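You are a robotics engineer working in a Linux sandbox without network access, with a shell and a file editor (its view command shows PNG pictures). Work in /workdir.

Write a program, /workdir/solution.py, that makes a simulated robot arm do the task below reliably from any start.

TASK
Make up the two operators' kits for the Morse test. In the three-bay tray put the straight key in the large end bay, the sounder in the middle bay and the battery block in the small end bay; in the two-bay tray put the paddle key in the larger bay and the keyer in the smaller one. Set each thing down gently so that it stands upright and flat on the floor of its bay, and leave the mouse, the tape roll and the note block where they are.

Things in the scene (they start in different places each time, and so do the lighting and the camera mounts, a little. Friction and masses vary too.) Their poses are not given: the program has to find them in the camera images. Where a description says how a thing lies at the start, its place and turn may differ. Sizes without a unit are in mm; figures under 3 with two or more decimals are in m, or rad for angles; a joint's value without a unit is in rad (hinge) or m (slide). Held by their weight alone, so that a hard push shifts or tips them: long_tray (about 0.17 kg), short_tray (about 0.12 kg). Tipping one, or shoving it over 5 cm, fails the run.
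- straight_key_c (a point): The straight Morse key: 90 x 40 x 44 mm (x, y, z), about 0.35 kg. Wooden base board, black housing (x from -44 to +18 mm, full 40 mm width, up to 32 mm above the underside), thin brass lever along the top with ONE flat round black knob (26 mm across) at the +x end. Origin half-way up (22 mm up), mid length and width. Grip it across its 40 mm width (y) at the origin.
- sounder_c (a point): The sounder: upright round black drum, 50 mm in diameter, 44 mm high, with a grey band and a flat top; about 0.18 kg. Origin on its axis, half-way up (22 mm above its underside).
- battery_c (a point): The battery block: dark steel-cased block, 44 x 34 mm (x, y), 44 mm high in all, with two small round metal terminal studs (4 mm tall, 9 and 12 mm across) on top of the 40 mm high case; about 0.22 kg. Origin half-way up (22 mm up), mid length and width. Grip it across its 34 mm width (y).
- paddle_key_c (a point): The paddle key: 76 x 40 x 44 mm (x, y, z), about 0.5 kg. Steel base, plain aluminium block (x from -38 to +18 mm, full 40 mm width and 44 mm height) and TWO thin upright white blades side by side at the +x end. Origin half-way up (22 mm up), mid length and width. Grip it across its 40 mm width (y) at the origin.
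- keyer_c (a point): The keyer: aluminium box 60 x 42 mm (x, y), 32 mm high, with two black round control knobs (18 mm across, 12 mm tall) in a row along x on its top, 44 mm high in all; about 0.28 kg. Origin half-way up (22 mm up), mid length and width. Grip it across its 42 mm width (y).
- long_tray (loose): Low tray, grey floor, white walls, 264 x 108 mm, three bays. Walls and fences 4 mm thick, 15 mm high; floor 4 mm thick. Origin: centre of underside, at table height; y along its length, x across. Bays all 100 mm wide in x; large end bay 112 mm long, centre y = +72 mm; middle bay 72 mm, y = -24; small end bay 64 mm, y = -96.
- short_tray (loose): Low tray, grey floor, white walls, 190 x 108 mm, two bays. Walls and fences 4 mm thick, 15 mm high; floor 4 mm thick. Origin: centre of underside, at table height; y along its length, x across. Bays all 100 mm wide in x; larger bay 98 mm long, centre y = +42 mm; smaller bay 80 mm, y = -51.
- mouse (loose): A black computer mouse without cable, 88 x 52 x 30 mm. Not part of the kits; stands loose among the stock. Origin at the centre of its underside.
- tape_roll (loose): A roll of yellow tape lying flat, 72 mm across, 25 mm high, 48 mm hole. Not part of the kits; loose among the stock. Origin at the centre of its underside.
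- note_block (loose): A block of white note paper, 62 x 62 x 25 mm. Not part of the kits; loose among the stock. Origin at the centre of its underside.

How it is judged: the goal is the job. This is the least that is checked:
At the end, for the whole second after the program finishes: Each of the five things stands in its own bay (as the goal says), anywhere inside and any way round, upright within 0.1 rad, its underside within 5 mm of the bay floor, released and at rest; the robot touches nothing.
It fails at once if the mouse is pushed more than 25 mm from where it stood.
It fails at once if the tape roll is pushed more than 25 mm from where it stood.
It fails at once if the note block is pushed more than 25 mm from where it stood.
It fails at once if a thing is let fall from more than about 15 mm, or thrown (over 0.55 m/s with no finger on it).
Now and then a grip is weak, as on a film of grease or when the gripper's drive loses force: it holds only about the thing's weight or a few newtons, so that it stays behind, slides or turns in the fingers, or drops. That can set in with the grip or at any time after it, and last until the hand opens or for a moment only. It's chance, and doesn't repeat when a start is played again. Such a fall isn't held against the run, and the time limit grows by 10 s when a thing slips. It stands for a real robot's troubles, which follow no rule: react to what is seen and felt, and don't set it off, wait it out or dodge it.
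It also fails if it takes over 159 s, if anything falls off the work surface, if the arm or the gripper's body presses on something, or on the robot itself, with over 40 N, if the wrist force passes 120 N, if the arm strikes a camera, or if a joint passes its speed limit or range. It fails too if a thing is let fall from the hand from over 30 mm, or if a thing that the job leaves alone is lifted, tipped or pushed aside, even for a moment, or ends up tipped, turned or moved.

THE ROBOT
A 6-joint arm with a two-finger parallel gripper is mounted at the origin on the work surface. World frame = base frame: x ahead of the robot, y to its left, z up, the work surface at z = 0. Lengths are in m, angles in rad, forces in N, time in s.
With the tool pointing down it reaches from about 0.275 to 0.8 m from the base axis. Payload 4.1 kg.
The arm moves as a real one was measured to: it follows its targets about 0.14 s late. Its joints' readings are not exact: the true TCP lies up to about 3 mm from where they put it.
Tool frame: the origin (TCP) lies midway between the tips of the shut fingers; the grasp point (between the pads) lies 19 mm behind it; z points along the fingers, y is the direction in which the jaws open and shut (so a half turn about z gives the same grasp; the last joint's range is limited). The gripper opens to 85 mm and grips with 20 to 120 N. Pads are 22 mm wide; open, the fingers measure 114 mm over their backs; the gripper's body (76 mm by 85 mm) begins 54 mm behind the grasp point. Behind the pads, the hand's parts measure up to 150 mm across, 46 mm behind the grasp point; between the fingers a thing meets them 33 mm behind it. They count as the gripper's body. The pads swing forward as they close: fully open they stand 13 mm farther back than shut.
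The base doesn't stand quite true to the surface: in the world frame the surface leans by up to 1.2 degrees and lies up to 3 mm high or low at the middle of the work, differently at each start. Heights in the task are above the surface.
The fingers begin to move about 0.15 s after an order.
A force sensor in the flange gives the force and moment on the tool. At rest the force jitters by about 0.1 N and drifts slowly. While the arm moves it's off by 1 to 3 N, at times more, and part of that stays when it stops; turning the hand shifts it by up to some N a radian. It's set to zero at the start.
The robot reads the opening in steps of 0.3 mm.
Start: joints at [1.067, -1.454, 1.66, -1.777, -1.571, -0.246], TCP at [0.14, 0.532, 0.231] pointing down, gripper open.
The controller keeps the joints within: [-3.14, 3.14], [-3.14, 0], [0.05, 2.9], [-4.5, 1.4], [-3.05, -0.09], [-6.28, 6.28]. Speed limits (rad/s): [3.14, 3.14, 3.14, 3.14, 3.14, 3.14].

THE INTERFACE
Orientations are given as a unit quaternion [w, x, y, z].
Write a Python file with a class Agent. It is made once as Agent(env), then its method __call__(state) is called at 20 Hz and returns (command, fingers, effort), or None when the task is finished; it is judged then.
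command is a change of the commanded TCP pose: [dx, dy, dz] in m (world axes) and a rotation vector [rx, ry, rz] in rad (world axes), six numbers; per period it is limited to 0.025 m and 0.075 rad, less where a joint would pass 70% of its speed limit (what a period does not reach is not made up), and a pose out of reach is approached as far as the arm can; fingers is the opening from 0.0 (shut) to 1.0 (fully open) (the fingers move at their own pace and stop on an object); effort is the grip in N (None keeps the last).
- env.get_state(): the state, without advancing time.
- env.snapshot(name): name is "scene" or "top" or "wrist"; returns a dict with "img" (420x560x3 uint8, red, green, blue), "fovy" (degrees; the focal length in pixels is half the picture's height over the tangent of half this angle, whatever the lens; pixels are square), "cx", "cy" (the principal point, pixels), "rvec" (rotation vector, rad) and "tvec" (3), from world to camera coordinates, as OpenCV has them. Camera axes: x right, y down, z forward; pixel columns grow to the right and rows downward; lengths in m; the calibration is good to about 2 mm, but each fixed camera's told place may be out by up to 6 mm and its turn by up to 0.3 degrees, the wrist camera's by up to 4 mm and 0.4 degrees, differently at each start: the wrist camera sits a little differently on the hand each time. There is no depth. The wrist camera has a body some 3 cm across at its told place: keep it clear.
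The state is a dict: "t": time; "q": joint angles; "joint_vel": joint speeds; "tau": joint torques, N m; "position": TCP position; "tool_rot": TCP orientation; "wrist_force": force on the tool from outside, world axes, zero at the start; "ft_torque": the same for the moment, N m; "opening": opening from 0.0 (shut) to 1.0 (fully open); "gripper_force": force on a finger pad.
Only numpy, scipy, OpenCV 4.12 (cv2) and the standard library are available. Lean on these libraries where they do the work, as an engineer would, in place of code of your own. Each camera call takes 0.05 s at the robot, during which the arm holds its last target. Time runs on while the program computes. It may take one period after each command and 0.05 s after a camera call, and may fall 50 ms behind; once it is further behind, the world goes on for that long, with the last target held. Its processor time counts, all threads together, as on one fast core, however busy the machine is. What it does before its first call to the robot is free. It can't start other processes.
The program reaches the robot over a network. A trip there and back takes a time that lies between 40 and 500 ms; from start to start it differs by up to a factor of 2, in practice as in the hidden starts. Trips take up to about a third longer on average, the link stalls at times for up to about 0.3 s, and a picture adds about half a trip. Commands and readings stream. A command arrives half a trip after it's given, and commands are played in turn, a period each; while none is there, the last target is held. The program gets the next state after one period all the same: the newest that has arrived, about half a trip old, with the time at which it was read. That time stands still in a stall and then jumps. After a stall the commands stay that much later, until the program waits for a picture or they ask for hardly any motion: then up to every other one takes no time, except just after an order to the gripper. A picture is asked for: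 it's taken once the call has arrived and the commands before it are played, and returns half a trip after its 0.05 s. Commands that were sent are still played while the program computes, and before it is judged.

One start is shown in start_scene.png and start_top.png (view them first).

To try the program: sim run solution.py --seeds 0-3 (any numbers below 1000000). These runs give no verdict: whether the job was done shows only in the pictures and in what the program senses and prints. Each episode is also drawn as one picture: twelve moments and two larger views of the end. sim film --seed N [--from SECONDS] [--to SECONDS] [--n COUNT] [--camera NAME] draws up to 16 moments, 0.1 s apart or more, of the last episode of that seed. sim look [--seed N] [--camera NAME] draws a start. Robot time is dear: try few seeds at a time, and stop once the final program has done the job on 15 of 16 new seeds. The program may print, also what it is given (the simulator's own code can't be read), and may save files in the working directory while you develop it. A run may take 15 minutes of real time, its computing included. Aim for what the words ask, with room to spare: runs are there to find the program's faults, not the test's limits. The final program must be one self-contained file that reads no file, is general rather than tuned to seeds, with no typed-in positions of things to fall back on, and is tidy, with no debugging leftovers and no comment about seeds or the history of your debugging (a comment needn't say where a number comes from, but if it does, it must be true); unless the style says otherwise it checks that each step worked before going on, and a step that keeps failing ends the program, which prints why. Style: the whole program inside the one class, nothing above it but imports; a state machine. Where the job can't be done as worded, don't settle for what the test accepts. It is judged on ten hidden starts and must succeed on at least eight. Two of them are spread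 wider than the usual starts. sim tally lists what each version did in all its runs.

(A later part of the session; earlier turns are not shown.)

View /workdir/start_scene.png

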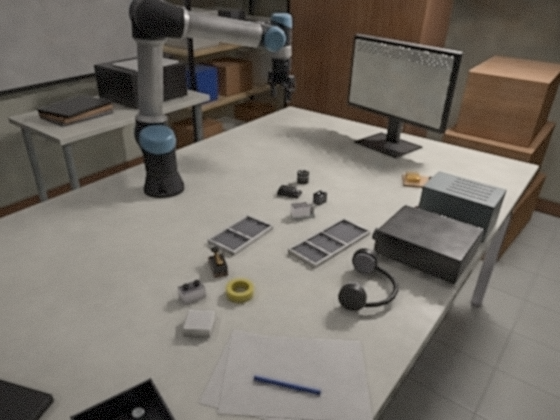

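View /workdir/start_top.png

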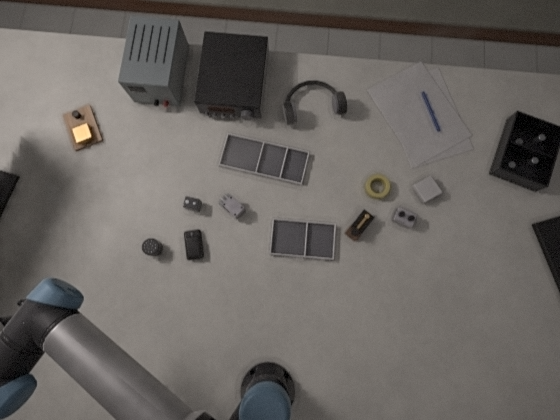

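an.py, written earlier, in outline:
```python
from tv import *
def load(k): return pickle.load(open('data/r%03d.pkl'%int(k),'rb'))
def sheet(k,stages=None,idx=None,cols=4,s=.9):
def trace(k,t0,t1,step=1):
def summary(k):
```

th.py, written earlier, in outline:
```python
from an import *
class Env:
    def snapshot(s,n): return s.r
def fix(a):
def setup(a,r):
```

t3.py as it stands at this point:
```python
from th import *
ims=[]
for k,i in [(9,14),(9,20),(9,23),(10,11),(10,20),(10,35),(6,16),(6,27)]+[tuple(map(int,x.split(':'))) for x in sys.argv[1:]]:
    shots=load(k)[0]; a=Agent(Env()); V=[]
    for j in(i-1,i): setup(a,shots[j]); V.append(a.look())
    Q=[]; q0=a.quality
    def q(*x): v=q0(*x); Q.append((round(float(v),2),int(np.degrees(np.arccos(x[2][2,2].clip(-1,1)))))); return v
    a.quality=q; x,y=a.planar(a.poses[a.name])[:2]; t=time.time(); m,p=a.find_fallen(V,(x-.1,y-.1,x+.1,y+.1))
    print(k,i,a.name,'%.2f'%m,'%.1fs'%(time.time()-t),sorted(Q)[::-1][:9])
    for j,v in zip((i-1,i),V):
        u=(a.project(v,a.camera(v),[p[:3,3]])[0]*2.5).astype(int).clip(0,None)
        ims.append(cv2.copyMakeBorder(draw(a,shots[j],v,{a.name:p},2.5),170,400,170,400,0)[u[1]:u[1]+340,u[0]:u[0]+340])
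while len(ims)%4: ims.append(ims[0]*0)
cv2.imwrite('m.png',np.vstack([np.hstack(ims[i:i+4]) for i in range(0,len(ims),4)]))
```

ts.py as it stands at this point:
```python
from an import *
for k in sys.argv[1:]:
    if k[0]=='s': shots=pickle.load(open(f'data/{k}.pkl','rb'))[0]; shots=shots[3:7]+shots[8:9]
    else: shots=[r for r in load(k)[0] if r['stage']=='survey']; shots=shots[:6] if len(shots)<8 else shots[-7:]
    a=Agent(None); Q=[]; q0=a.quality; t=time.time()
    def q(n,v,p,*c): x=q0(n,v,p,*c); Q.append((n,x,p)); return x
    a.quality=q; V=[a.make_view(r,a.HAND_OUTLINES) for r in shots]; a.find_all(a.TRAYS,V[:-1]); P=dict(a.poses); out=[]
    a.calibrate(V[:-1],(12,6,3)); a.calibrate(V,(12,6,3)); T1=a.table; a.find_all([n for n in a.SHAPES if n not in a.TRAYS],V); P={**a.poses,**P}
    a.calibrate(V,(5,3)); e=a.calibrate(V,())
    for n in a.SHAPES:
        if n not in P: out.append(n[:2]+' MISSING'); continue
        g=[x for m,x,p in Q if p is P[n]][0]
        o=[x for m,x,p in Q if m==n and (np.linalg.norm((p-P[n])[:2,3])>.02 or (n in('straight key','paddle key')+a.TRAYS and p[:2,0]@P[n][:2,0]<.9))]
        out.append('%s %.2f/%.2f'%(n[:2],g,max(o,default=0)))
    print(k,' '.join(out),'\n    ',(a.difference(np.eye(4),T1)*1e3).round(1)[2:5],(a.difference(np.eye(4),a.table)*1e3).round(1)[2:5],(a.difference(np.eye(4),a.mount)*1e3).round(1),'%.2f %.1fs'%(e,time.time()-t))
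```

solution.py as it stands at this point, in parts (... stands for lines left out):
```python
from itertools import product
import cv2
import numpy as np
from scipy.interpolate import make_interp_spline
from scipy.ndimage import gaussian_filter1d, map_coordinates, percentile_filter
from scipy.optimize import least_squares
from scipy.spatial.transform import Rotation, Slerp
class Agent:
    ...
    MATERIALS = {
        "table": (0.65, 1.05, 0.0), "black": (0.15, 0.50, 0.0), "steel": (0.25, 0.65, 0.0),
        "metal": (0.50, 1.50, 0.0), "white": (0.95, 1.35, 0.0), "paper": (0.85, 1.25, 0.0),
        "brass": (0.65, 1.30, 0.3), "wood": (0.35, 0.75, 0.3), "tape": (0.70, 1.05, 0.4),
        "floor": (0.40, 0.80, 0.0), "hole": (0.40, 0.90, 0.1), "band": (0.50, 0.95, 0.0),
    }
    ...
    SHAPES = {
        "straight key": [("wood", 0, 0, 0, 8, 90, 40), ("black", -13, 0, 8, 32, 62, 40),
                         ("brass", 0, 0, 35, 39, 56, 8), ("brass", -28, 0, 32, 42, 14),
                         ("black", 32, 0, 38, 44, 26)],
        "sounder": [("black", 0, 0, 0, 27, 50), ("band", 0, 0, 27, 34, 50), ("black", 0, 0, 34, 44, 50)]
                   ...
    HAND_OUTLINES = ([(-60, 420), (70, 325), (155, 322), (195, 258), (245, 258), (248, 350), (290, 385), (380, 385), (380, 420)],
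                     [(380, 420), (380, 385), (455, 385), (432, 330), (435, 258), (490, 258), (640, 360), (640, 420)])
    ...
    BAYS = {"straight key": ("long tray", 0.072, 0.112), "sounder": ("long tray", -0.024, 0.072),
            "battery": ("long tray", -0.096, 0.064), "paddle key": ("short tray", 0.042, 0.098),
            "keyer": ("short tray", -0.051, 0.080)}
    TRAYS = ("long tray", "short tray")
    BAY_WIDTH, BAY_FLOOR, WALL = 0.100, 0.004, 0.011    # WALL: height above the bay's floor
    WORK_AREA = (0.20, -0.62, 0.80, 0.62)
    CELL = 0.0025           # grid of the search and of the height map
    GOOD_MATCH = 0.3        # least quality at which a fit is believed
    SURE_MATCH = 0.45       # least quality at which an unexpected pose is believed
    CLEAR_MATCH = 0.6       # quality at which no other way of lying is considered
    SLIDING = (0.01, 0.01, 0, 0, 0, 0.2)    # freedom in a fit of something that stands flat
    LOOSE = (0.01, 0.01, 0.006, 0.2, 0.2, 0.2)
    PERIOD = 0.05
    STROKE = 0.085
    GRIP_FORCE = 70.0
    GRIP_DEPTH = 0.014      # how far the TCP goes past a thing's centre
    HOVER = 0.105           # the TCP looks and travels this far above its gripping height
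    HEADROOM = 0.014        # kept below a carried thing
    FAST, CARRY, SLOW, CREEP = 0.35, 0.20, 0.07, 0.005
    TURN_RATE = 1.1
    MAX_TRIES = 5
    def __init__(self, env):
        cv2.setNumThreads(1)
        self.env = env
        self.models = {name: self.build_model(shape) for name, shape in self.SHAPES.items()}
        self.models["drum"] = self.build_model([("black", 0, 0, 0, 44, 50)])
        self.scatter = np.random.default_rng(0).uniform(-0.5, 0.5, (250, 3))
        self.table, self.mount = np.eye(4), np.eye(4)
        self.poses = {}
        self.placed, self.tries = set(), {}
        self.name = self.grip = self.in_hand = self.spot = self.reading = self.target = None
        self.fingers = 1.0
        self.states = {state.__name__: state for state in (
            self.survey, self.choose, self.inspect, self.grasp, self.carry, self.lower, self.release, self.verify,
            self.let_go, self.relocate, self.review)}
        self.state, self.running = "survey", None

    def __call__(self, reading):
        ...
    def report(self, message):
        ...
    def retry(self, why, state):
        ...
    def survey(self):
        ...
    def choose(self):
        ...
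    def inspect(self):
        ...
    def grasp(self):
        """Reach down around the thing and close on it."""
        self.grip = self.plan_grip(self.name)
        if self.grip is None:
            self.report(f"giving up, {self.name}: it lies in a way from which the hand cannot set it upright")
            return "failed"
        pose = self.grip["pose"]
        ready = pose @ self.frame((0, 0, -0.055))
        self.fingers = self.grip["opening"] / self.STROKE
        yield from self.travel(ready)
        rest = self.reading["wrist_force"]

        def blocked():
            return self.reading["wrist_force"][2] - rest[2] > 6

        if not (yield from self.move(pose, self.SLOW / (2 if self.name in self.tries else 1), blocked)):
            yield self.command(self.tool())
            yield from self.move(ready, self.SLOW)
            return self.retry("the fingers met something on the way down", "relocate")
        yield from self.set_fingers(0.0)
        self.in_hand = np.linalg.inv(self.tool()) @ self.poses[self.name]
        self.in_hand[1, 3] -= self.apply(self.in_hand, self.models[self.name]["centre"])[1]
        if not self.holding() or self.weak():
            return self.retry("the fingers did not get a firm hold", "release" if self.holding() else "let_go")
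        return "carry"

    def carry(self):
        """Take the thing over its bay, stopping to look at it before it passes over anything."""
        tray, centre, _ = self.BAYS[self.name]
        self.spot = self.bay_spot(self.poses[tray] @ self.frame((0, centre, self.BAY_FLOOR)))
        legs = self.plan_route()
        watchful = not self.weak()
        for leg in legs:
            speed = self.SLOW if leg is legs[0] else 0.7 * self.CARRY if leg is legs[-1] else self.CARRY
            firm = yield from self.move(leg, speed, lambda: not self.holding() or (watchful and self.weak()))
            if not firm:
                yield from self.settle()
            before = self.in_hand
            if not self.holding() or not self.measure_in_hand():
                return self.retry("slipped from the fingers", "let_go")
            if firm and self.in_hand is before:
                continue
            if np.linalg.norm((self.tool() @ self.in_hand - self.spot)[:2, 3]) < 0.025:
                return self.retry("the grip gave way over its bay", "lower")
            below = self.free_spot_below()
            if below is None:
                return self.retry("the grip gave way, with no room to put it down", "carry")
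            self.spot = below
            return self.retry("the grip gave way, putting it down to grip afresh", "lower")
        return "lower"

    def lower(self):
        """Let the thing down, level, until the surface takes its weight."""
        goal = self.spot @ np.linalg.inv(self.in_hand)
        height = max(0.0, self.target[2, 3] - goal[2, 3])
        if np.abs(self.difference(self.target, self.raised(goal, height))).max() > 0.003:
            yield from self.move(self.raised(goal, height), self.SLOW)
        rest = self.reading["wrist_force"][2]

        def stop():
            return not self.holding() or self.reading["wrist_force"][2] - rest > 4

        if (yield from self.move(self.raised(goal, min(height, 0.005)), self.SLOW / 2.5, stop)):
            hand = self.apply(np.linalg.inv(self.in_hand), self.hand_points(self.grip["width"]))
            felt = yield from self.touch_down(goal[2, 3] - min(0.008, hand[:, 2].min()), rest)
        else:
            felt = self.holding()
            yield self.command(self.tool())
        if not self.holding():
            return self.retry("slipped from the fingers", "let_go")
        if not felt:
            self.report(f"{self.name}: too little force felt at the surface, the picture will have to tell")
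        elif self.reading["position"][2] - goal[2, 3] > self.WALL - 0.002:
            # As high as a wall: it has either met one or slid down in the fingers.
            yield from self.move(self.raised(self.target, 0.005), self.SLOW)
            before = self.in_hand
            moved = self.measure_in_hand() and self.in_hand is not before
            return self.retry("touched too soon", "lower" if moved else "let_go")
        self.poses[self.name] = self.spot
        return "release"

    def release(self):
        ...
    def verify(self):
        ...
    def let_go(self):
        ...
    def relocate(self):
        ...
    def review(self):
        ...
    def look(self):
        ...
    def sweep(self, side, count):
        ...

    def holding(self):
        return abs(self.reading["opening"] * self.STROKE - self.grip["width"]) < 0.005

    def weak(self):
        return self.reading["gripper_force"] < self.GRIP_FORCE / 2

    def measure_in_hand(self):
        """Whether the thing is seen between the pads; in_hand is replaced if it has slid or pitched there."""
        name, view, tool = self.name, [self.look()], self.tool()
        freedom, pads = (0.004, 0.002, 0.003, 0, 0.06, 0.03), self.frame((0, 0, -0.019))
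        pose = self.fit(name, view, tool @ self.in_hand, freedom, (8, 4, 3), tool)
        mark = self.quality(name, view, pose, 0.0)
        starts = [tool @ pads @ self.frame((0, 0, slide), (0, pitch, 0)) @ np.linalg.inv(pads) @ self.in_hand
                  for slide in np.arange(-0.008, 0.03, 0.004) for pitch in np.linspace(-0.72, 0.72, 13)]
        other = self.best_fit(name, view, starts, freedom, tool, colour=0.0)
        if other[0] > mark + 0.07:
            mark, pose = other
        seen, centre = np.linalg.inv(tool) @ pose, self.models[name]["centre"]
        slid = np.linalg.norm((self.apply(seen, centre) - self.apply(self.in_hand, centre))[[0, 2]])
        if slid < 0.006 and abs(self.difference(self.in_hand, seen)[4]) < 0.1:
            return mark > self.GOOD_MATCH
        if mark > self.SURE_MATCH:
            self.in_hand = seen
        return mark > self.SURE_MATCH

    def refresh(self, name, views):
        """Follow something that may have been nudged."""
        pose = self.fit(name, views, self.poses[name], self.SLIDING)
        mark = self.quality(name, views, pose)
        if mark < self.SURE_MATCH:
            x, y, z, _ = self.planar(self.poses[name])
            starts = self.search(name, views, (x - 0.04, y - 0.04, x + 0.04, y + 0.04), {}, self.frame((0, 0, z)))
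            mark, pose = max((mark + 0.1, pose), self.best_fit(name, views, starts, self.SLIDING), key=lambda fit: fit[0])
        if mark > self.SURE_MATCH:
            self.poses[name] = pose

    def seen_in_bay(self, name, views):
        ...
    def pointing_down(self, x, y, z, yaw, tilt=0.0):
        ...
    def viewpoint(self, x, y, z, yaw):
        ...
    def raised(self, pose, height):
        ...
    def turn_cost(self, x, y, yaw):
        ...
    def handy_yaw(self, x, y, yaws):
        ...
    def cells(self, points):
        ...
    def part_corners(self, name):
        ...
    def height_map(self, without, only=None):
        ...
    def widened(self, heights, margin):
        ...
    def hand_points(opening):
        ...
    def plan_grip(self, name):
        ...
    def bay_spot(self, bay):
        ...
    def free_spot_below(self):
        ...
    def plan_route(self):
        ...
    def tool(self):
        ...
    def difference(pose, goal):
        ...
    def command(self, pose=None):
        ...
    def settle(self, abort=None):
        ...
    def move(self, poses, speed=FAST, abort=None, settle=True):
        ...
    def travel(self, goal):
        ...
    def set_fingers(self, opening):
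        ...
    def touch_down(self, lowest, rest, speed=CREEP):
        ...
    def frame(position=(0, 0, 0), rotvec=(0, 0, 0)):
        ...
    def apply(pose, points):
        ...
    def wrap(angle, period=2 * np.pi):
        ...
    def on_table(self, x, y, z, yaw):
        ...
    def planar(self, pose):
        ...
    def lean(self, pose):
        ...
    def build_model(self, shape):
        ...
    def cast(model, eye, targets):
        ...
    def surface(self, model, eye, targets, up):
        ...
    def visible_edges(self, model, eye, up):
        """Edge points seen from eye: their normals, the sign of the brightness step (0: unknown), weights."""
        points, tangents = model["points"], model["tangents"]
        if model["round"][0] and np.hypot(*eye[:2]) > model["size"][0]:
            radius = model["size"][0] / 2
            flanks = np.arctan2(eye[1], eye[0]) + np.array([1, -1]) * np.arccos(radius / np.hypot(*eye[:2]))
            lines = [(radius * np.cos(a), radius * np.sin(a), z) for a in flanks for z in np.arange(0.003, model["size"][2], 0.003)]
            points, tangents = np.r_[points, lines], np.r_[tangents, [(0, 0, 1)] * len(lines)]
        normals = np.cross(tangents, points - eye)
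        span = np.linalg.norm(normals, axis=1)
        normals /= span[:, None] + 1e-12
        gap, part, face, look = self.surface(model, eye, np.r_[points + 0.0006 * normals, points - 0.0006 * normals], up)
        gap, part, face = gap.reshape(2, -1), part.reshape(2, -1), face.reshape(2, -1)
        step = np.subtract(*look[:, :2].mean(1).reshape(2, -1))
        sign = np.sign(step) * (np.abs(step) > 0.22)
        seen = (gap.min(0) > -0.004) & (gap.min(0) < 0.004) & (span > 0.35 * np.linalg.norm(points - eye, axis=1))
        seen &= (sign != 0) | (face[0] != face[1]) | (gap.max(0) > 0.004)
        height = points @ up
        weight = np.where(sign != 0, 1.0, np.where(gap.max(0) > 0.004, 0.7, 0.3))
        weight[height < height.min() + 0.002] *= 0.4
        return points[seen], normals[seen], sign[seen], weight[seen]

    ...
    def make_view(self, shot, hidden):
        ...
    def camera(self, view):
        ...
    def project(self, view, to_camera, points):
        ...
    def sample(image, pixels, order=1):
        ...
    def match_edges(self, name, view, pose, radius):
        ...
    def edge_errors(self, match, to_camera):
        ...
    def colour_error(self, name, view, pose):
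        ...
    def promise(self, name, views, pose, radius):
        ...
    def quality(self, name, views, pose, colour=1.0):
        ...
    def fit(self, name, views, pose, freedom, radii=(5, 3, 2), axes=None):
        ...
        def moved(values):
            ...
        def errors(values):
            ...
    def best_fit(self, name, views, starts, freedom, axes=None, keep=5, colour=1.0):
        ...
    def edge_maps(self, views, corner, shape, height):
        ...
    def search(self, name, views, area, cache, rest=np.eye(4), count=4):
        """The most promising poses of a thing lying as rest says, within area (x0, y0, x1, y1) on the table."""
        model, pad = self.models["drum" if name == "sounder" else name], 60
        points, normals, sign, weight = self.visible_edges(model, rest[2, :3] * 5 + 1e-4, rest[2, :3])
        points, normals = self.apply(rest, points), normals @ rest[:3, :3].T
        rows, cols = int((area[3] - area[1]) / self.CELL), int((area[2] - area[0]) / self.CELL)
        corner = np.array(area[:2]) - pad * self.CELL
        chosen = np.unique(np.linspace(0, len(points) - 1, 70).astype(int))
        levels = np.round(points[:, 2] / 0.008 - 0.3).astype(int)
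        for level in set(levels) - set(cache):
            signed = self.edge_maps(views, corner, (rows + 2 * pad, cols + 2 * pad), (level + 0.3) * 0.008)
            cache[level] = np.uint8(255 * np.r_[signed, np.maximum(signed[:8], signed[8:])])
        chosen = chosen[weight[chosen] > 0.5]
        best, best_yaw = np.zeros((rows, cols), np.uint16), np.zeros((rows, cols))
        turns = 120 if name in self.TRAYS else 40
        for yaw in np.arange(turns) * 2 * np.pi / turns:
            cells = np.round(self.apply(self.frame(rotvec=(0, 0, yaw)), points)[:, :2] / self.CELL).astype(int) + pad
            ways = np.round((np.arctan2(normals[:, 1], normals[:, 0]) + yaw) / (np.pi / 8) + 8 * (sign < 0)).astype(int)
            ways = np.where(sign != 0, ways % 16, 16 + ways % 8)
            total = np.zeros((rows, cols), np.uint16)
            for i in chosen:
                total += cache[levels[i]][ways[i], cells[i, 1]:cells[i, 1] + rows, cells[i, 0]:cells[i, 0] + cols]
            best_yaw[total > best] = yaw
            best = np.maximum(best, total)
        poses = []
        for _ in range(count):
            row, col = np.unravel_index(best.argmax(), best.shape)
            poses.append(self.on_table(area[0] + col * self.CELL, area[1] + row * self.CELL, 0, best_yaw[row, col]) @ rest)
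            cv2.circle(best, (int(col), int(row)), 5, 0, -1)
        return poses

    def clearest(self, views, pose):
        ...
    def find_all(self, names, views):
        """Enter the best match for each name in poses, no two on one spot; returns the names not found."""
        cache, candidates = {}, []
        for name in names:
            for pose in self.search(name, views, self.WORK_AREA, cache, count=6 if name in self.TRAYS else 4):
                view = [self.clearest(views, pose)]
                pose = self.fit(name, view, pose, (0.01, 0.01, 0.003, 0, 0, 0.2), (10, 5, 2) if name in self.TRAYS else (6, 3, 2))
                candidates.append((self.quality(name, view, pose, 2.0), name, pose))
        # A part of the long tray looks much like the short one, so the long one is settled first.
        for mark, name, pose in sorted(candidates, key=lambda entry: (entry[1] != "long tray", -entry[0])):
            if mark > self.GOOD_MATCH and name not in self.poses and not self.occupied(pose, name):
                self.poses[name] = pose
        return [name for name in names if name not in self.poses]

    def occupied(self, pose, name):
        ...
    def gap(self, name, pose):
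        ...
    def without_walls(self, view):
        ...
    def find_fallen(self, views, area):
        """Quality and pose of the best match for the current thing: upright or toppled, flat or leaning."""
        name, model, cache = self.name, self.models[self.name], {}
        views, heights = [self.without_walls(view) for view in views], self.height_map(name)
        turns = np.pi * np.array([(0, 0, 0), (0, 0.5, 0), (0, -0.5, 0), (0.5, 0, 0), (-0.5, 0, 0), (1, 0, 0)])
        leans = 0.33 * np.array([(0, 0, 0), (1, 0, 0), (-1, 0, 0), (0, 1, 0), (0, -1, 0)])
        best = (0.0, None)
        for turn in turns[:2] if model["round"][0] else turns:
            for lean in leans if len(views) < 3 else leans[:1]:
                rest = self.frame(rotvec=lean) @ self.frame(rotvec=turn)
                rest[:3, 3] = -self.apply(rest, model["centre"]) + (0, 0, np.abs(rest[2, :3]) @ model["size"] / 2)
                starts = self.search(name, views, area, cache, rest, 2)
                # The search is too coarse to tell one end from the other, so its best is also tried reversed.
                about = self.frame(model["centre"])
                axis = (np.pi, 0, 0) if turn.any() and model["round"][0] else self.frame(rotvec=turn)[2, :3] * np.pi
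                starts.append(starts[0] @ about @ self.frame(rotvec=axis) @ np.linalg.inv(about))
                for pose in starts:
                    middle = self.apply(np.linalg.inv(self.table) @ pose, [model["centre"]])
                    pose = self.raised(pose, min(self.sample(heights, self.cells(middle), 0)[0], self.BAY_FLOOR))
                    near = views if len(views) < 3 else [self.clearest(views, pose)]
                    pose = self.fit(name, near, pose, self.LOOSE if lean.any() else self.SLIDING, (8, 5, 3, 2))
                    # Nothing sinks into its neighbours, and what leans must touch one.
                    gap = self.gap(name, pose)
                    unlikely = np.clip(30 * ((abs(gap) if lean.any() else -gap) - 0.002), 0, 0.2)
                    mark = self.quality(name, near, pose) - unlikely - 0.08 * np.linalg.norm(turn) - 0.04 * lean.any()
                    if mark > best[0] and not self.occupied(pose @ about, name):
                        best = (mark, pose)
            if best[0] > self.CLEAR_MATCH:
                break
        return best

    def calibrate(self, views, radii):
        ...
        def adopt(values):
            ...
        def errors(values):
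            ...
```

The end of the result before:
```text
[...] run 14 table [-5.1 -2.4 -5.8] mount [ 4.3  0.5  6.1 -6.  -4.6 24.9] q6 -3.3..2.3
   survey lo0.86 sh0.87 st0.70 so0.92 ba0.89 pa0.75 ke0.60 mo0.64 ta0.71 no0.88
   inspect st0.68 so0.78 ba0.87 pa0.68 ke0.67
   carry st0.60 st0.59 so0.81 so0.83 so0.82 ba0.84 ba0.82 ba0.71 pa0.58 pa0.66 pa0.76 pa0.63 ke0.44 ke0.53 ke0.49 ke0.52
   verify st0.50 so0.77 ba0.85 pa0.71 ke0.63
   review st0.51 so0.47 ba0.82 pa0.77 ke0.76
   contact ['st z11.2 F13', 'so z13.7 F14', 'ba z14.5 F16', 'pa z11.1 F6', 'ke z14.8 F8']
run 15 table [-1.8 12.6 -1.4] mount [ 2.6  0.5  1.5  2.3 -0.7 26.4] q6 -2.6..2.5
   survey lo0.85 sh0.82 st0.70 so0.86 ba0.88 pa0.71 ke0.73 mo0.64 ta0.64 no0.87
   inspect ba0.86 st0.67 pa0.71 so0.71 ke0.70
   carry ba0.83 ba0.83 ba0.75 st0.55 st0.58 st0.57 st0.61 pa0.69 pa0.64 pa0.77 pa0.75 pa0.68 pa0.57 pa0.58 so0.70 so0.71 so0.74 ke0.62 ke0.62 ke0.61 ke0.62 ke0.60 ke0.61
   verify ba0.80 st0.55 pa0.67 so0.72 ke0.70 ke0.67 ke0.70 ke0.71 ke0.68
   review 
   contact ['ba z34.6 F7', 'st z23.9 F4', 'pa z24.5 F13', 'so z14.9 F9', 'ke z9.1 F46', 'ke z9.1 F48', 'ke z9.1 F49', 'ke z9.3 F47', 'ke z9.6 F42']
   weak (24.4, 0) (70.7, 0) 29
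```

```bash
cd /workdir; python3 -c "
from an import *
summary(15)" | tail -28;  python3 -c "
from an import *
import shutil
n=len(load(15)[0]); print(n); sheet(15,idx=[n-13,n-12,n-11,n-10],cols=4,s=.85); A=cv2.imread('m.png')
s=load(11)[0]; i=[k for k,r in enumerate(s) if r['thing']=='battery']; sheet(11,idx=i[-1:]+[i[0],i[-2],len(s)-2],cols=4,s=.85); B=cv2.imread('m.png')
out=[]
for k in (12,14):
  shots,log,notes=load(k); a=Agent(None); a.table=shots[-1]['table']; a.mount=shots[-1]['mount']; p=shots[-1]['poses']['mouse']; print(a.planar(p),[(n[0],round(n[3],2),a.planar(n[4]).round(3)) for n in notes if n[2]=='mouse'])
  V=[a.make_view(r,a.HAND_OUTLINES) for r in shots[:6]]; 
  for j in sorted(range(6),key=lambda j:np.linalg.norm(a.project(V[j],a.camera(V[j]),[p[:3,3]])[0]-(280,160)))[:2]: out.append(cv2.resize(cv2.convertScaleAbs(draw(a,shots[j],V[j],{'mouse':p},1.7),alpha=1.4),(476,357),interpolation=cv2.INTER_AREA))
cv2.imwrite('m.png',np.vstack([A,B,np.hstack(out)])); trace(15,124,128,2)"
```

View /workdir/m.png

```text
20 66.5 carry paddle key 0.69 hand [-0.5  1.3 -1.3] rot [ -0. -47.  -4.]
21 69.0 carry paddle key 0.64 hand [-0.3  1.2  0.5] rot [ 0. -4. -0.]
24 83.0 carry paddle key 0.77 hand [-3.1  0.8 -7.3] rot [  -1. -254.   -6.]
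25 84.2 carry paddle key 0.75 hand [-0.7  0.4  0.7] rot [  0. -17.  -2.]
26 85.8 carry paddle key 0.68 hand [-0.8  0.5  0.8] rot [  0. -21.  -3.]
27 87.2 lower paddle key 0.39 hand [-0.4  0.6 -6. ] rot [  1. 498.  -5.]
30 98.2 carry paddle key 0.57 hand [0.4 1.3 2.5] rot [ 0. 42. -7.]
31 99.2 carry paddle key 0.58 hand [0.6 1.2 2.3] rot [ 0. 68. -4.]
32 102.7 verify short tray 0.71 moved [-0.4 -0.6  0.   1.3]
32 102.7 verify paddle key 0.67 bay [ 0.9  2.1 -0. ]
33 104.8 inspect sounder 0.71 moved [ 0.6 -0.  -0.   5.1]
34 108.5 carry sounder 0.70 hand [-2.2  1.4  1.4] rot [  0. -28.  -1.]
35 111.2 carry sounder 0.71 hand [-2.3  1.4  1.2] rot [ -0. -32.  -4.]
36 114.0 carry sounder 0.74 hand [-2.4  1.7  2. ] rot [  0. -22.  -3.]
37 119.0 verify long tray 0.71 moved [-0.7 -0.4 -0.   1.2]
37 119.0 verify sounder 0.72 bay [ 1.8 -0.6 -0. ]
38 121.4 inspect keyer 0.70 moved [  0.7  -0.8  -0.  -21.2]
39 125.3 carry keyer 0.62 hand [ 0.3  1.4 -6.6] rot [ -1. -47. -10.]
40 129.1 verify keyer 0.70 bay [ -48.5 -326.4   -4. ]
41 133.5 carry keyer 0.62 hand [ 0.3  1.4 -6.9] rot [ -1. -51.  -9.]
42 137.3 verify keyer 0.67 bay [ -47.  -327.9   -4. ]
43 141.9 carry keyer 0.61 hand [ 0.1  1.4 -6.8] rot [ -1. -51. -12.]
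44 145.7 verify keyer 0.70 bay [ -45.7 -329.3   -4. ]
45 150.1 carry keyer 0.62 hand [ 0.   1.3 -6.7] rot [ -1. -53. -10.]
46 153.8 verify keyer 0.71 bay [ -44.6 -330.5   -4. ]
47 158.9 carry keyer 0.60 hand [ 0.1  1.3 -6.7] rot [ -1. -50. -10.]
48 162.6 verify keyer 0.68 bay [ -43.6 -331.6   -4. ]
49 167.2 carry keyer 0.61 hand [ 0.1  1.4 -6.5] rot [ -0. -50.  -8.]
50
[ 0.44038545  0.39201794  0.         -0.34496719] [(5, np.float64(0.39), array([ 0.439, -0.347,  0.002,  0.341])), (5, np.float64(0.32), array([0.46 , 0.464, 0.   , 1.086])), (5, np.float64(0.39), array([ 0.44 ,  0.392, -0.   , -0.345])), (5, np.float64(0.32), array([ 0.689, -0.167, -0.002, -1.479]))]
[ 0.45014263 -0.36848396  0.          0.26071747] [(5, np.float64(0.35), array([ 0.524,  0.215, -0.004,  1.395])), (5, np.float64(0.32), array([ 0.521,  0.199, -0.004, -1.786])), (5, np.float64(0.38), array([ 0.618, -0.235, -0.004, -2.475])), (5, np.float64(0.1), array([ 0.526,  0.226, -0.003,  1.415])), (12, np.float64(0.64), array([ 0.45 , -0.368, -0.003,  0.266])), (12, np.float64(0.28), array([0.524, 0.216, 0.001, 1.443])), (12, np.float64(0.27), array([ 0.619, -0.236, -0.   , -2.534])), (12, np.float64(0.3), array([ 0.52 ,  0.198,  0.001, -1.767]))]
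124.05 grasp    [ 336.9 -264.5    8. ] lead -0.0 F [1.8 1.8 0.2] M [-0.01 -0.01 -0.04] op 65.9/0 g 0.0
124.14 grasp    [ 336.9 -264.5    8. ] lead -0.0 F [2.3 1.8 0. ] M [-0.02 -0.01 -0.04] op 65.9/0 g 0.0
124.24 grasp    [ 336.9 -264.5    8. ] lead 0.0 F [ 2.3  1.8 -0.1] M [-0.02 -0.01 -0.04] op 54.2/0 g 0.0
124.35 grasp    [ 337.1 -264.7    8.3] lead -0.3 F [2.4 3.9 5. ] M [ 0.29 -0.13 -0.03] op 40.7/0 g 73.0
124.45 grasp    [ 337.1 -264.7    8.2] lead -0.2 F [2.3 2.  4.8] M [ 0.   -0.02 -0.04] op 40.7/0 g 72.7
124.54 carry    [ 337.1 -264.7    8.2] lead -0.0 F [2.5 2.1 5. ] M [ 0.01 -0.04 -0.04] op 40.7/0 g 72.7
124.70 carry    [ 337.1 -264.7    8.3] lead 2.5 F [2.7 1.8 4.1] M [-0.08 -0.11 -0.04] op 40.7/0 g 72.7
124.80 carry    [ 336.9 -264.4    8.4] lead 8.2 F [ 2.5  1.6 -3. ] M [-0.    0.02 -0.04] op 40.7/0 g 71.9
124.90 carry    [ 336.7 -264.2   10.6] lead 10.6 F [ 1.6  1.  -3.1] M [-0.02 -0.01 -0.05] op 40.7/0 g 71.9
125.00 carry    [ 336.8 -264.3   15.1] lead 7.2 F [ 2.9  2.4 -3.1] M [-0.02 -0.01 -0.06] op 40.7/0 g 71.9
125.10 carry    [ 336.8 -264.4   19.3] lead 2.9 F [ 2.3  1.7 -3.5] M [-0.02 -0.03 -0.05] op 40.7/0 g 71.9
125.19 carry    [ 336.9 -264.4   21.3] lead 1.0 F [ 1.8  1.7 -3.7] M [-0.01 -0.02 -0.04] op 40.7/0 g 71.9
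125.30 lower    [ 336.8 -264.3   21.9] lead 0.3 F [ 2.3  1.9 -3.2] M [-0.02 -0.01 -0.04] op 40.7/0 g 71.9
125.70 lower    [ 336.8 -264.3   22.1] lead 0.2 F [ 2.4  1.8 -3.5] M [-0.02 -0.01 -0.05] op 40.7/0 g 71.9
125.80 lower    [ 336.9 -264.3   22.1] lead 0.2 F [ 2.4  1.9 -3.2] M [-0.02 -0.04 -0.05] op 40.7/0 g 71.9
125.90 lower    [ 337.3 -264.2   22.1] lead 0.2 F [ 1.8  1.7 -3.5] M [-0.03  0.03 -0.05] op 40.7/0 g 71.8
126.00 lower    [ 337.4 -264.1   22. ] lead 0.2 F [ 1.7  1.6 -3.3] M [-0.03  0.1  -0.04] op 40.7/0 g 71.8
126.10 lower    [ 337.6 -264.1   22.1] lead 0.2 F [ 2.2  2.1 -3.7] M [-0.02  0.09 -0.04] op 40.7/0 g 71.8
126.21 lower    [ 337.6 -264.1   22.1] lead 0.1 F [ 2.5  1.7 -3.6] M [-0.03  0.09 -0.04] op 40.7/0 g 71.8
126.31 lower    [ 337.7 -264.1   22.1] lead -0.9 F [ 2.1  1.6 -3.4] M [-0.03  0.09 -0.04] op 40.7/0 g 71.8
126.41 lower    [ 337.7 -264.1   21.9] lead -3.2 F [ 2.2  1.8 -3.4] M [-0.03  0.09 -0.03] op 40.7/0 g 71.8
126.51 lower    [ 337.7 -264.1   21. ] lead -5.0 F [ 2.2  1.8 -3. ] M [-0.02  0.1  -0.05] op 40.7/0 g 71.8
126.61 lower    [ 337.7 -264.1   19.1] lead -5.9 F [ 2.4  1.4 -2.8] M [-0.02  0.11 -0.04] op 40.7/0 g 71.8
126.71 lower    [ 337.7 -264.1   16.5] lead -6.2 F [ 2.   1.1 -3.1] M [-0.03  0.12 -0.04] op 40.7/0 g 71.8
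126.81 lower    [ 337.7 -264.1   13.8] lead -5.9 F [ 2.1  1.8 -2.9] M [-0.02  0.12 -0.05] op 40.7/0 g 71.8
126.91 lower    [ 337.7 -264.1   11.1] lead -4.3 F [ 2.5  1.9 -3.1] M [-0.03  0.12 -0.04] op 40.7/0 g 71.8
127.01 lower    [ 337.9 -264.4    9.1] lead 0.0 F [-0.3  7.8 27.6] M [ 1.6   1.35 -0.11] op 40.7/0 g 75.5
127.11 release  [ 338.5 -265.4    8.8] lead 0.3 F [-3.3 10.2 45.8] M [ 2.47  2.32 -0.1 ] op 40.7/58 g 78.1
127.21 release  [ 338.3 -265.4    9.3] lead -0.2 F [ 1.  -0.6 13.2] M [-0.52  0.69 -0.01] op 40.7/58 g 74.2
127.31 release  [ 338.  -264.7    9.2] lead -0.1 F [ 1.9  1.6 -0.5] M [ 0.03  0.07 -0.04] op 46.4/58 g 0.0
127.41 release  [ 337.9 -264.5    9.1] lead 0.5 F [ 2.2  1.2 -0.2] M [-0.02  0.06 -0.04] op 57.8/58 g 0.0
127.51 release  [ 337.9 -264.4    9.1] lead 5.5 F [ 2.   1.6 -0.2] M [-0.02  0.05 -0.04] op 58.1/58 g 0.0
127.61 release  [ 337.8 -264.4    9.7] lead 16.9 F [ 2.2  2.1 -0.7] M [-0.02  0.05 -0.05] op 58.1/58 g 0.0
127.69 release  [ 337.6 -264.3   12.8] lead 27.7 F [ 2.5  2.3 -0.5] M [-0.02  0.07 -0.04] op 58.1/58 g 0.0
127.80 release  [ 337.2 -264.4   22.6] lead 31.3 F [ 3.2  1.7 -1.6] M [-0.02  0.05 -0.05] op 58.1/58 g 0.0
127.90 release  [ 336.7 -264.6   35.3] lead 27.0 F [ 0.5  1.5 -1.9] M [-0.02  0.05 -0.04] op 58.1/58 g 0.0
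```

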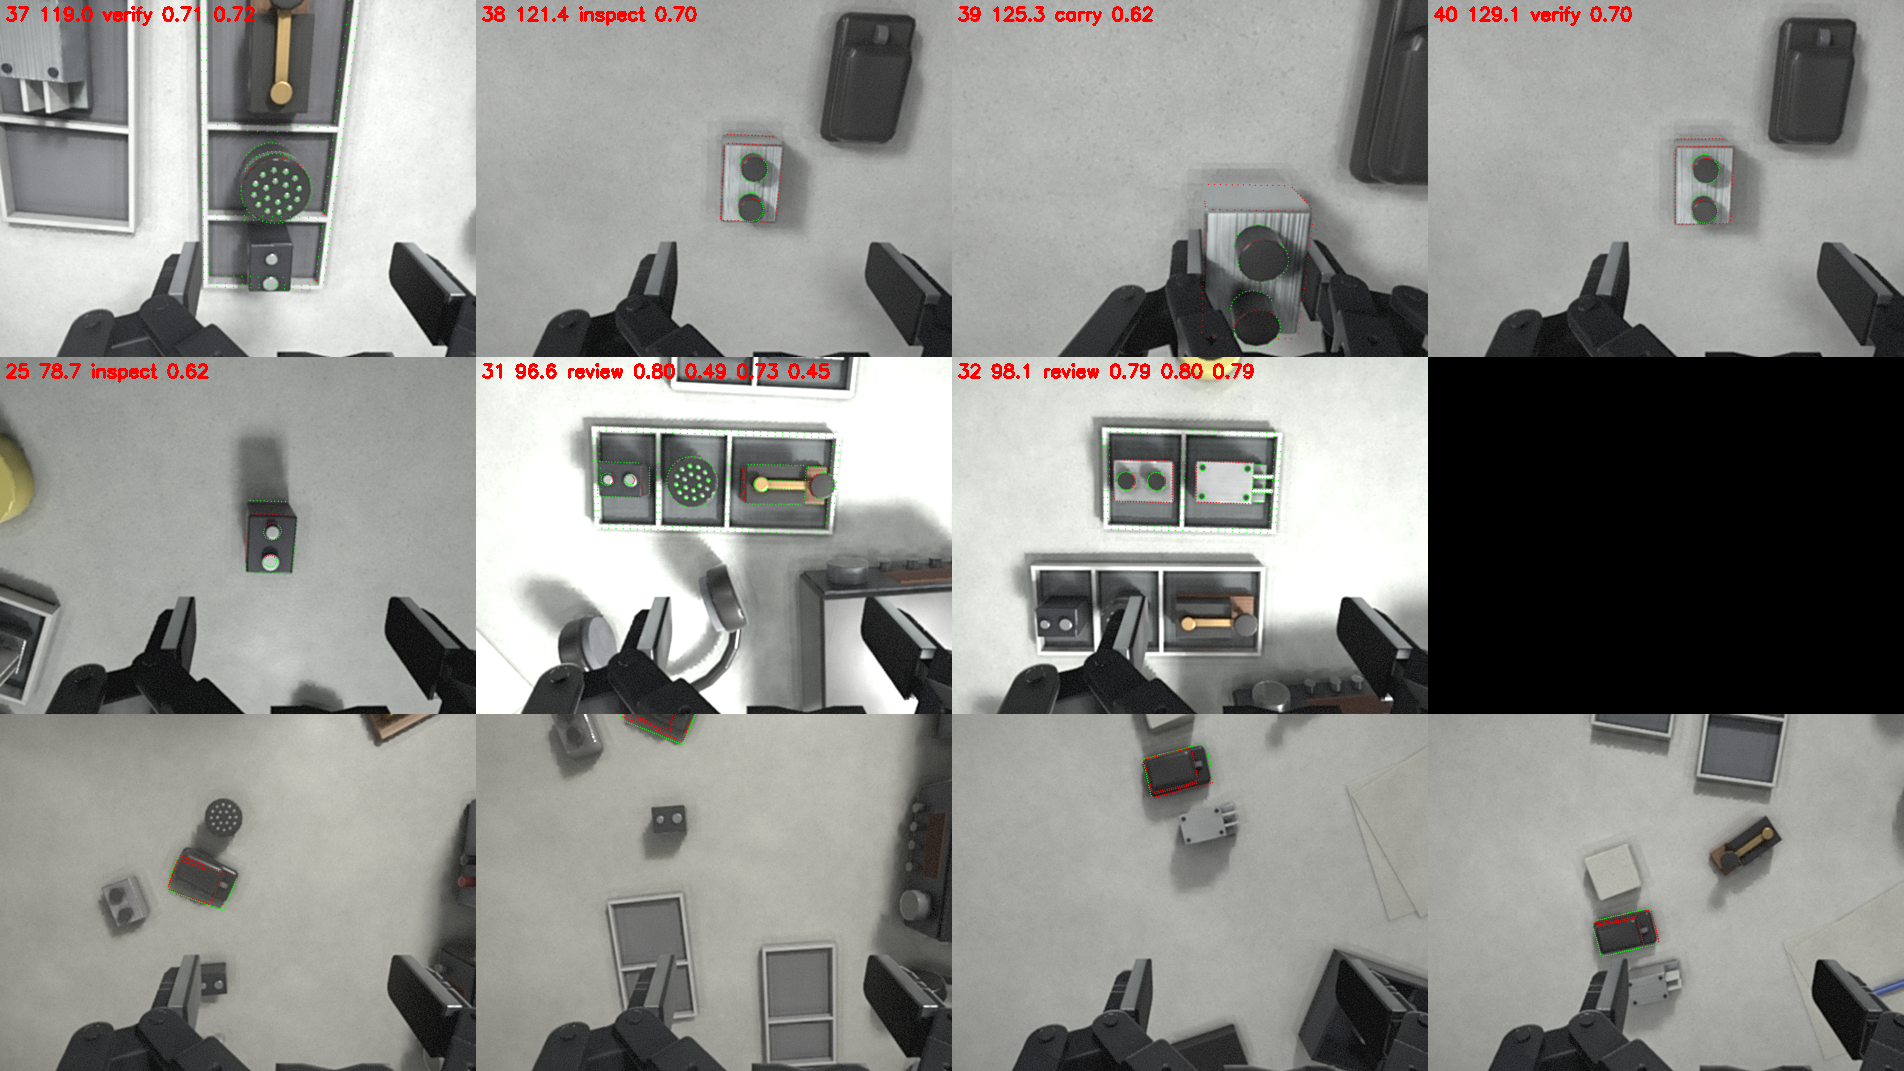

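```bash
cd /workdir; python3 - <<'E'
s=open('solution.py').read()
def rep(a,b,n=1):
    global s
    assert s.count(a)==n,(a,s.count(a)); s=s.replace(a,b)
def between(a,b,new):
    global s
    i=s.index(a); j=s.index(b,i); s=s[:i]+new+s[j:]
between('    def measure_in_hand(self):','    def refresh(','''    def see_in_hand(self, expected):
        """Quality and pose, in the tool frame, of the thing between the pads, where it can only slide and pitch."""
        name, view, tool = self.name, [self.look()], self.tool()
        freedom, pads = (0.004, 0.002, 0.003, 0, 0.06, 0.03), self.frame((0, 0, -0.019))
        pose = self.fit(name, view, tool @ expected, freedom, (8, 4, 3), tool)
        mark = self.quality(name, view, pose, 0.0)
        starts = [tool @ pads @ self.frame((0, 0, slide), (0, pitch, 0)) @ np.linalg.inv(pads) @ expected
                  for slide in np.arange(-0.008, 0.03, 0.004) for pitch in np.linspace(-0.72, 0.72, 13)]
        other = self.best_fit(name, view, starts, freedom, tool, colour=0.0)
        if other[0] > mark + 0.07:
            mark, pose = other
        return mark, np.linalg.inv(tool) @ pose

    def shifted(self, before, after, factor=1.0):
        """Whether two poses in the hand differ by a slide down or along the pads, or by a pitch."""
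        centre = self.models[self.name]["centre"]
        along, _, down = self.apply(after, centre) - self.apply(before, centre)
        return max(abs(along), down) > 0.0055 * factor or abs(self.difference(before, after)[4]) > 0.1 * factor

    def check_in_hand(self):
        """"steady", "shifted" (in_hand then follows) or "lost", against how the thing looked before."""
        if not self.holding():
            return "lost"
        mark, seen = self.see_in_hand(self.sight)
        if not self.shifted(self.sight, seen):
            return "steady" if mark > self.GOOD_MATCH else "lost"
        if mark < self.SURE_MATCH:
            return "lost"
        self.in_hand, self.sight = seen @ np.linalg.inv(self.sight) @ self.in_hand, seen
        return "shifted"

''')
rep('''        """"steady", "shifted" (in_hand then follows) or "lost", against how the thing looked before."""''',
    '''        """Compare the thing with its last sight: it is "steady", "shifted" (in_hand follows) or "lost"."""''')
rep('self.in_hand = self.spot =','self.in_hand = self.sight = self.spot =')
rep('''"release" if self.holding() else "let_go")
''','''"release" if self.holding() else "let_go")
        # Slips are measured against this first sight, so that a bias in the fit is not taken for one.
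        mark, self.sight = self.see_in_hand(self.in_hand)
        if mark > self.SURE_MATCH and self.shifted(self.in_hand, self.sight, 1.5):
            self.in_hand = self.sight
''')
rep('''            before = self.in_hand
            if not self.holding() or not self.measure_in_hand():
                return self.retry("slipped from the fingers", "let_go")
            if firm and self.in_hand is before:
''','''            status = self.check_in_hand()
            if status == "lost":
                return self.retry("slipped from the fingers", "let_go")
            if firm and status == "steady":
''')
rep('''            before = self.in_hand
            moved = self.measure_in_hand() and self.in_hand is not before
            return self.retry("touched too soon", "lower" if moved else "let_go")''','''            return self.retry("touched too soon", "lower" if self.check_in_hand() == "shifted" else "let_go")''')
rep('''        if (yield from self.move(self.raised(goal, min(height, 0.005)), self.SLOW / 2.5, stop)):''',
'''        speed = 0.012 if self.name in self.tries else 0.028
        if (yield from self.move(self.raised(goal, min(height, 0.006)), speed, stop)):''')
between('                # The search is too coarse','                for pose in starts:','')
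rep('''                starts = self.search(name, views, area, cache, rest, 2)
                for pose in starts:''','''                for pose in self.search(name, views, area, cache, rest, 2):''')
rep('self.occupied(pose @ about, name)','self.occupied(pose @ self.frame(model["centre"]), name)')
rep('''            cv2.circle(best, (int(col), int(row)), 5, 0, -1)
        return poses''','''            cv2.circle(best, (int(col), int(row)), 5, 0, -1)
        # The grid is too coarse to tell one end from the other, so the better half is also offered reversed.
        about, axis = self.frame(model["centre"]), np.eye(3)[np.abs(rest[2, :3]).argmax()]
        return poses + [pose @ about @ self.frame(rotvec=np.pi * axis) @ np.linalg.inv(about) for pose in poses[:count // 2]]''')
rep('cache, count=6 if name in self.TRAYS else 4)','cache, count=6)')
rep('''        weight = np.where(sign != 0, 1.0, np.where(gap.max(0) > 0.004, 0.7, 0.3))''','''        unlike = np.subtract(*model["material"][part, 0]) != 0
        weight = np.where(sign != 0, 1.0, np.where(unlike, 0.7, 0.3))''')
open('solution.py','w').write(s)
E
cat > t5.py <<'E'
from th import *
D=[]
for k in (5,6,7,8,11,12,13,14,15):
    shots=load(k)[0]
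    for st in ('inspect','carry'):
        r=[r for r in shots if r['thing']=='keyer' and r['stage']==st][0]; a=Agent(Env()); setup(a,r); D.append((a,r,a.look()))
for x,d,top,L,W in [(15,18,44,60,42),(15.5,18,44,60,42),(16,18,44,60,42),(14.5,18,44,60,42),(15,17.5,44,60,42),(15,17.5,43.5,59,41),(15,18,44,59,41)]:
    q=[];z=[]
    for a,r,v in D:
        a.models['keyer']=a.build_model([("metal",0,0,0,32,L,W)]+[("black",s*x,0,32,top,d) for s in(1,-1)])
        if r['stage']=='inspect': p=a.fit('keyer',[v],a.poses['keyer'],a.SLIDING,(10,5,3,2)); q.append(a.quality('keyer',[v],p))
        else: m,h=a.see_in_hand(a.in_hand); z.append((m,(h-a.in_hand)[2,3]*1e3))
    print(x,d,top,L,W,'%.3f %.3f'%(np.mean(q),np.mean([m for m,_ in z])),np.round([d for _,d in z]))
E
python3 t5.py; python3 ts.py s0 s1 s2 s3 s4 2 5 6 7 9 10 11 12 13 15 | grep -v '^  '; sed -i 's/shots\[:6\] if len(shots)<8 else shots\[-7:\]/shots[:6] if len(shots)<8 or len(shots)==13 else shots[-7:]/' ts.py; python3 ts.py 14; python3 t3.py | cut -c1-70
```

```text
15 18 44 60 42 0.652 0.511 [ 3.  2.  0.  1.  0.  1. -0.  2. -7.]
15.5 18 44 60 42 0.647 0.542 [ 2.  1.  2.  1.  1.  1.  1.  2. -4.]
16 18 44 60 42 0.603 0.549 [ 2.  2.  3.  2.  0.  1.  2.  2. -4.]
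14.5 18 44 60 42 0.619 0.473 [ 3.  2.  1.  1.  0.  2. -1.  2. -1.]
15 17.5 44 60 42 0.675 0.565 [ 3.  0.  1. -0. -0.  1. -0.  1. -6.]
15 17.5 43.5 59 41 0.684 0.557 [ 0. -1. -1. -2. -2. -1. -1. -0. -7.]
15 18 44 59 41 0.659 0.497 [ 1.  1. -0. -1. -1. -0. -1. -0. -5.]
s0 st 0.66/0.38 so 0.76/0.14 ba 0.78/0.32 pa 0.72/0.28 ke 0.67/0.33 mo 0.61/0.48 ta 0.66/-0.10 no 0.74/0.19 lo 0.82/0.64 sh 0.82/0.69 
s1 st 0.76/0.40 so 0.90/0.06 ba 0.89/0.46 pa 0.77/0.53 ke 0.74/0.20 mo 0.63/0.32 ta 0.67/-0.06 no 0.92/0.41 lo 0.77/0.58 sh 0.84/0.71 
s2 st 0.67/0.34 so 0.75/0.11 ba 0.88/0.55 pa 0.75/0.43 ke 0.69/0.29 mo 0.65/0.45 ta 0.64/-0.07 no 0.81/0.14 lo 0.95/0.66 sh 0.85/0.79 
s3 st 0.75/0.36 so 0.89/0.08 ba 0.87/0.48 pa 0.79/0.53 ke 0.73/0.24 mo 0.70/0.43 ta 0.65/0.03 no 0.87/0.03 lo 0.80/0.62 sh 0.90/0.69 
s4 st 0.71/0.33 so 0.86/0.14 ba 0.90/0.38 pa 0.72/0.40 ke 0.68/0.22 mo 0.71/0.52 ta 0.62/-0.20 no 0.80/0.22 lo 0.85/0.65 sh 0.86/0.68 
2 st 0.71/0.31 so 0.81/0.04 ba 0.92/0.46 pa 0.81/0.54 ke 0.79/0.15 mo 0.60/0.37 ta 0.60/-0.04 no 0.83/0.02 lo 0.74/0.58 sh 0.81/0.68 
5 st 0.77/0.39 so 0.76/0.09 ba 0.88/0.31 pa 0.78/0.49 ke 0.60/0.19 mo 0.65/0.25 ta 0.75/-0.08 no 0.87/0.34 lo 0.81/0.56 sh 0.86/0.72 
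6 st 0.64/0.36 so 0.69/0.14 ba 0.84/0.38 pa 0.75/0.48 ke 0.78/0.26 mo 0.68/0.39 ta 0.66/-0.05 no 0.91/0.11 lo 0.87/0.66 sh 0.83/0.68 
7 st 0.71/0.41 so 0.71/0.07 ba 0.87/0.45 pa 0.78/0.41 ke 0.61/0.17 mo 0.65/0.50 ta 0.68/-0.07 no 0.81/0.11 lo 0.85/0.66 sh 0.82/0.68 
9 st 0.71/0.37 so 0.92/0.12 ba 0.90/0.51 pa 0.70/0.43 ke 0.73/0.40 mo 0.71/0.48 ta 0.63/0.04 no 0.91/0.08 lo 0.79/0.62 sh 0.85/0.69 
10 st 0.61/0.35 so 0.64/0.10 ba 0.91/0.44 pa 0.76/0.57 ke 0.69/0.37 mo 0.65/0.30 ta 0.68/-0.10 no 0.86/0.24 lo 0.83/0.64 sh 0.84/0.70 
11 st 0.68/0.33 so 0.66/0.10 ba 0.82/0.42 pa 0.66/0.45 ke 0.80/0.28 mo 0.66/0.53 ta 0.75/-0.09 no 0.93/0.30 lo 0.84/0.65 sh 0.95/0.76 
12 st 0.70/0.33 so 0.87/0.10 ba 0.89/0.43 pa 0.69/0.49 ke 0.65/0.23 mo 0.42/0.41 ta 0.66/-0.07 no 0.82/0.10 lo 0.82/0.62 sh 0.82/0.69 
13 st 0.65/0.23 so 0.67/-0.01 ba 0.85/0.40 pa 0.83/0.46 ke 0.70/0.26 mo 0.67/0.49 ta 0.76/-0.08 no 0.76/0.20 lo 0.83/0.73 sh 0.85/0.70 
15 st 0.70/0.36 so 0.88/0.10 ba 0.88/0.49 pa 0.73/0.25 ke 0.74/0.35 mo 0.67/0.50 ta 0.64/-0.05 no 0.87/0.23 lo 0.85/0.61 sh 0.82/0.71 
14 st 0.69/0.28 so 0.91/0.10 ba 0.91/0.47 pa 0.71/0.47 ke 0.60/0.25 mo 0.65/0.48 ta 0.70/-0.02 no 0.88/-0.02 lo 0.86/0.72 sh 0.79/0.70 
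     [-4.5 -7.3 -1.4] [-1.6 -6.  -0.2] [ 1.9  3.1  6.2 -0.   0.8 25.8] 0.32 5.3s
9 14 keyer 0.71 0.7s [(0.73, 3), (0.73, 3), (0.73, 2), (0.73, 2), (0.7
9 20 battery 0.55 4.3s [(0.59, 17), (0.59, 17), (0.51, 160), (0.5, 160
9 23 battery 0.55 3.5s [(0.63, 12), (0.63, 12), (0.57, 24), (0.55, 13)
10 11 sounder 0.53 4.0s [(0.57, 18), (0.56, 18), (0.55, 18), (0.55, 18
10 20 battery 0.67 0.9s [(0.83, 86), (0.83, 85), (0.81, 95), (0.8, 95)
10 35 paddle key 0.64 0.7s [(0.75, 1), (0.74, 3), (0.68, 0), (0.65, 5)
6 16 sounder 0.67 1.6s [(0.67, 0), (0.66, 0), (0.58, 6), (0.58, 6), (0
6 27 paddle key 0.71 0.8s [(0.72, 2), (0.72, 1), (0.71, 0), (0.69, 2),
```

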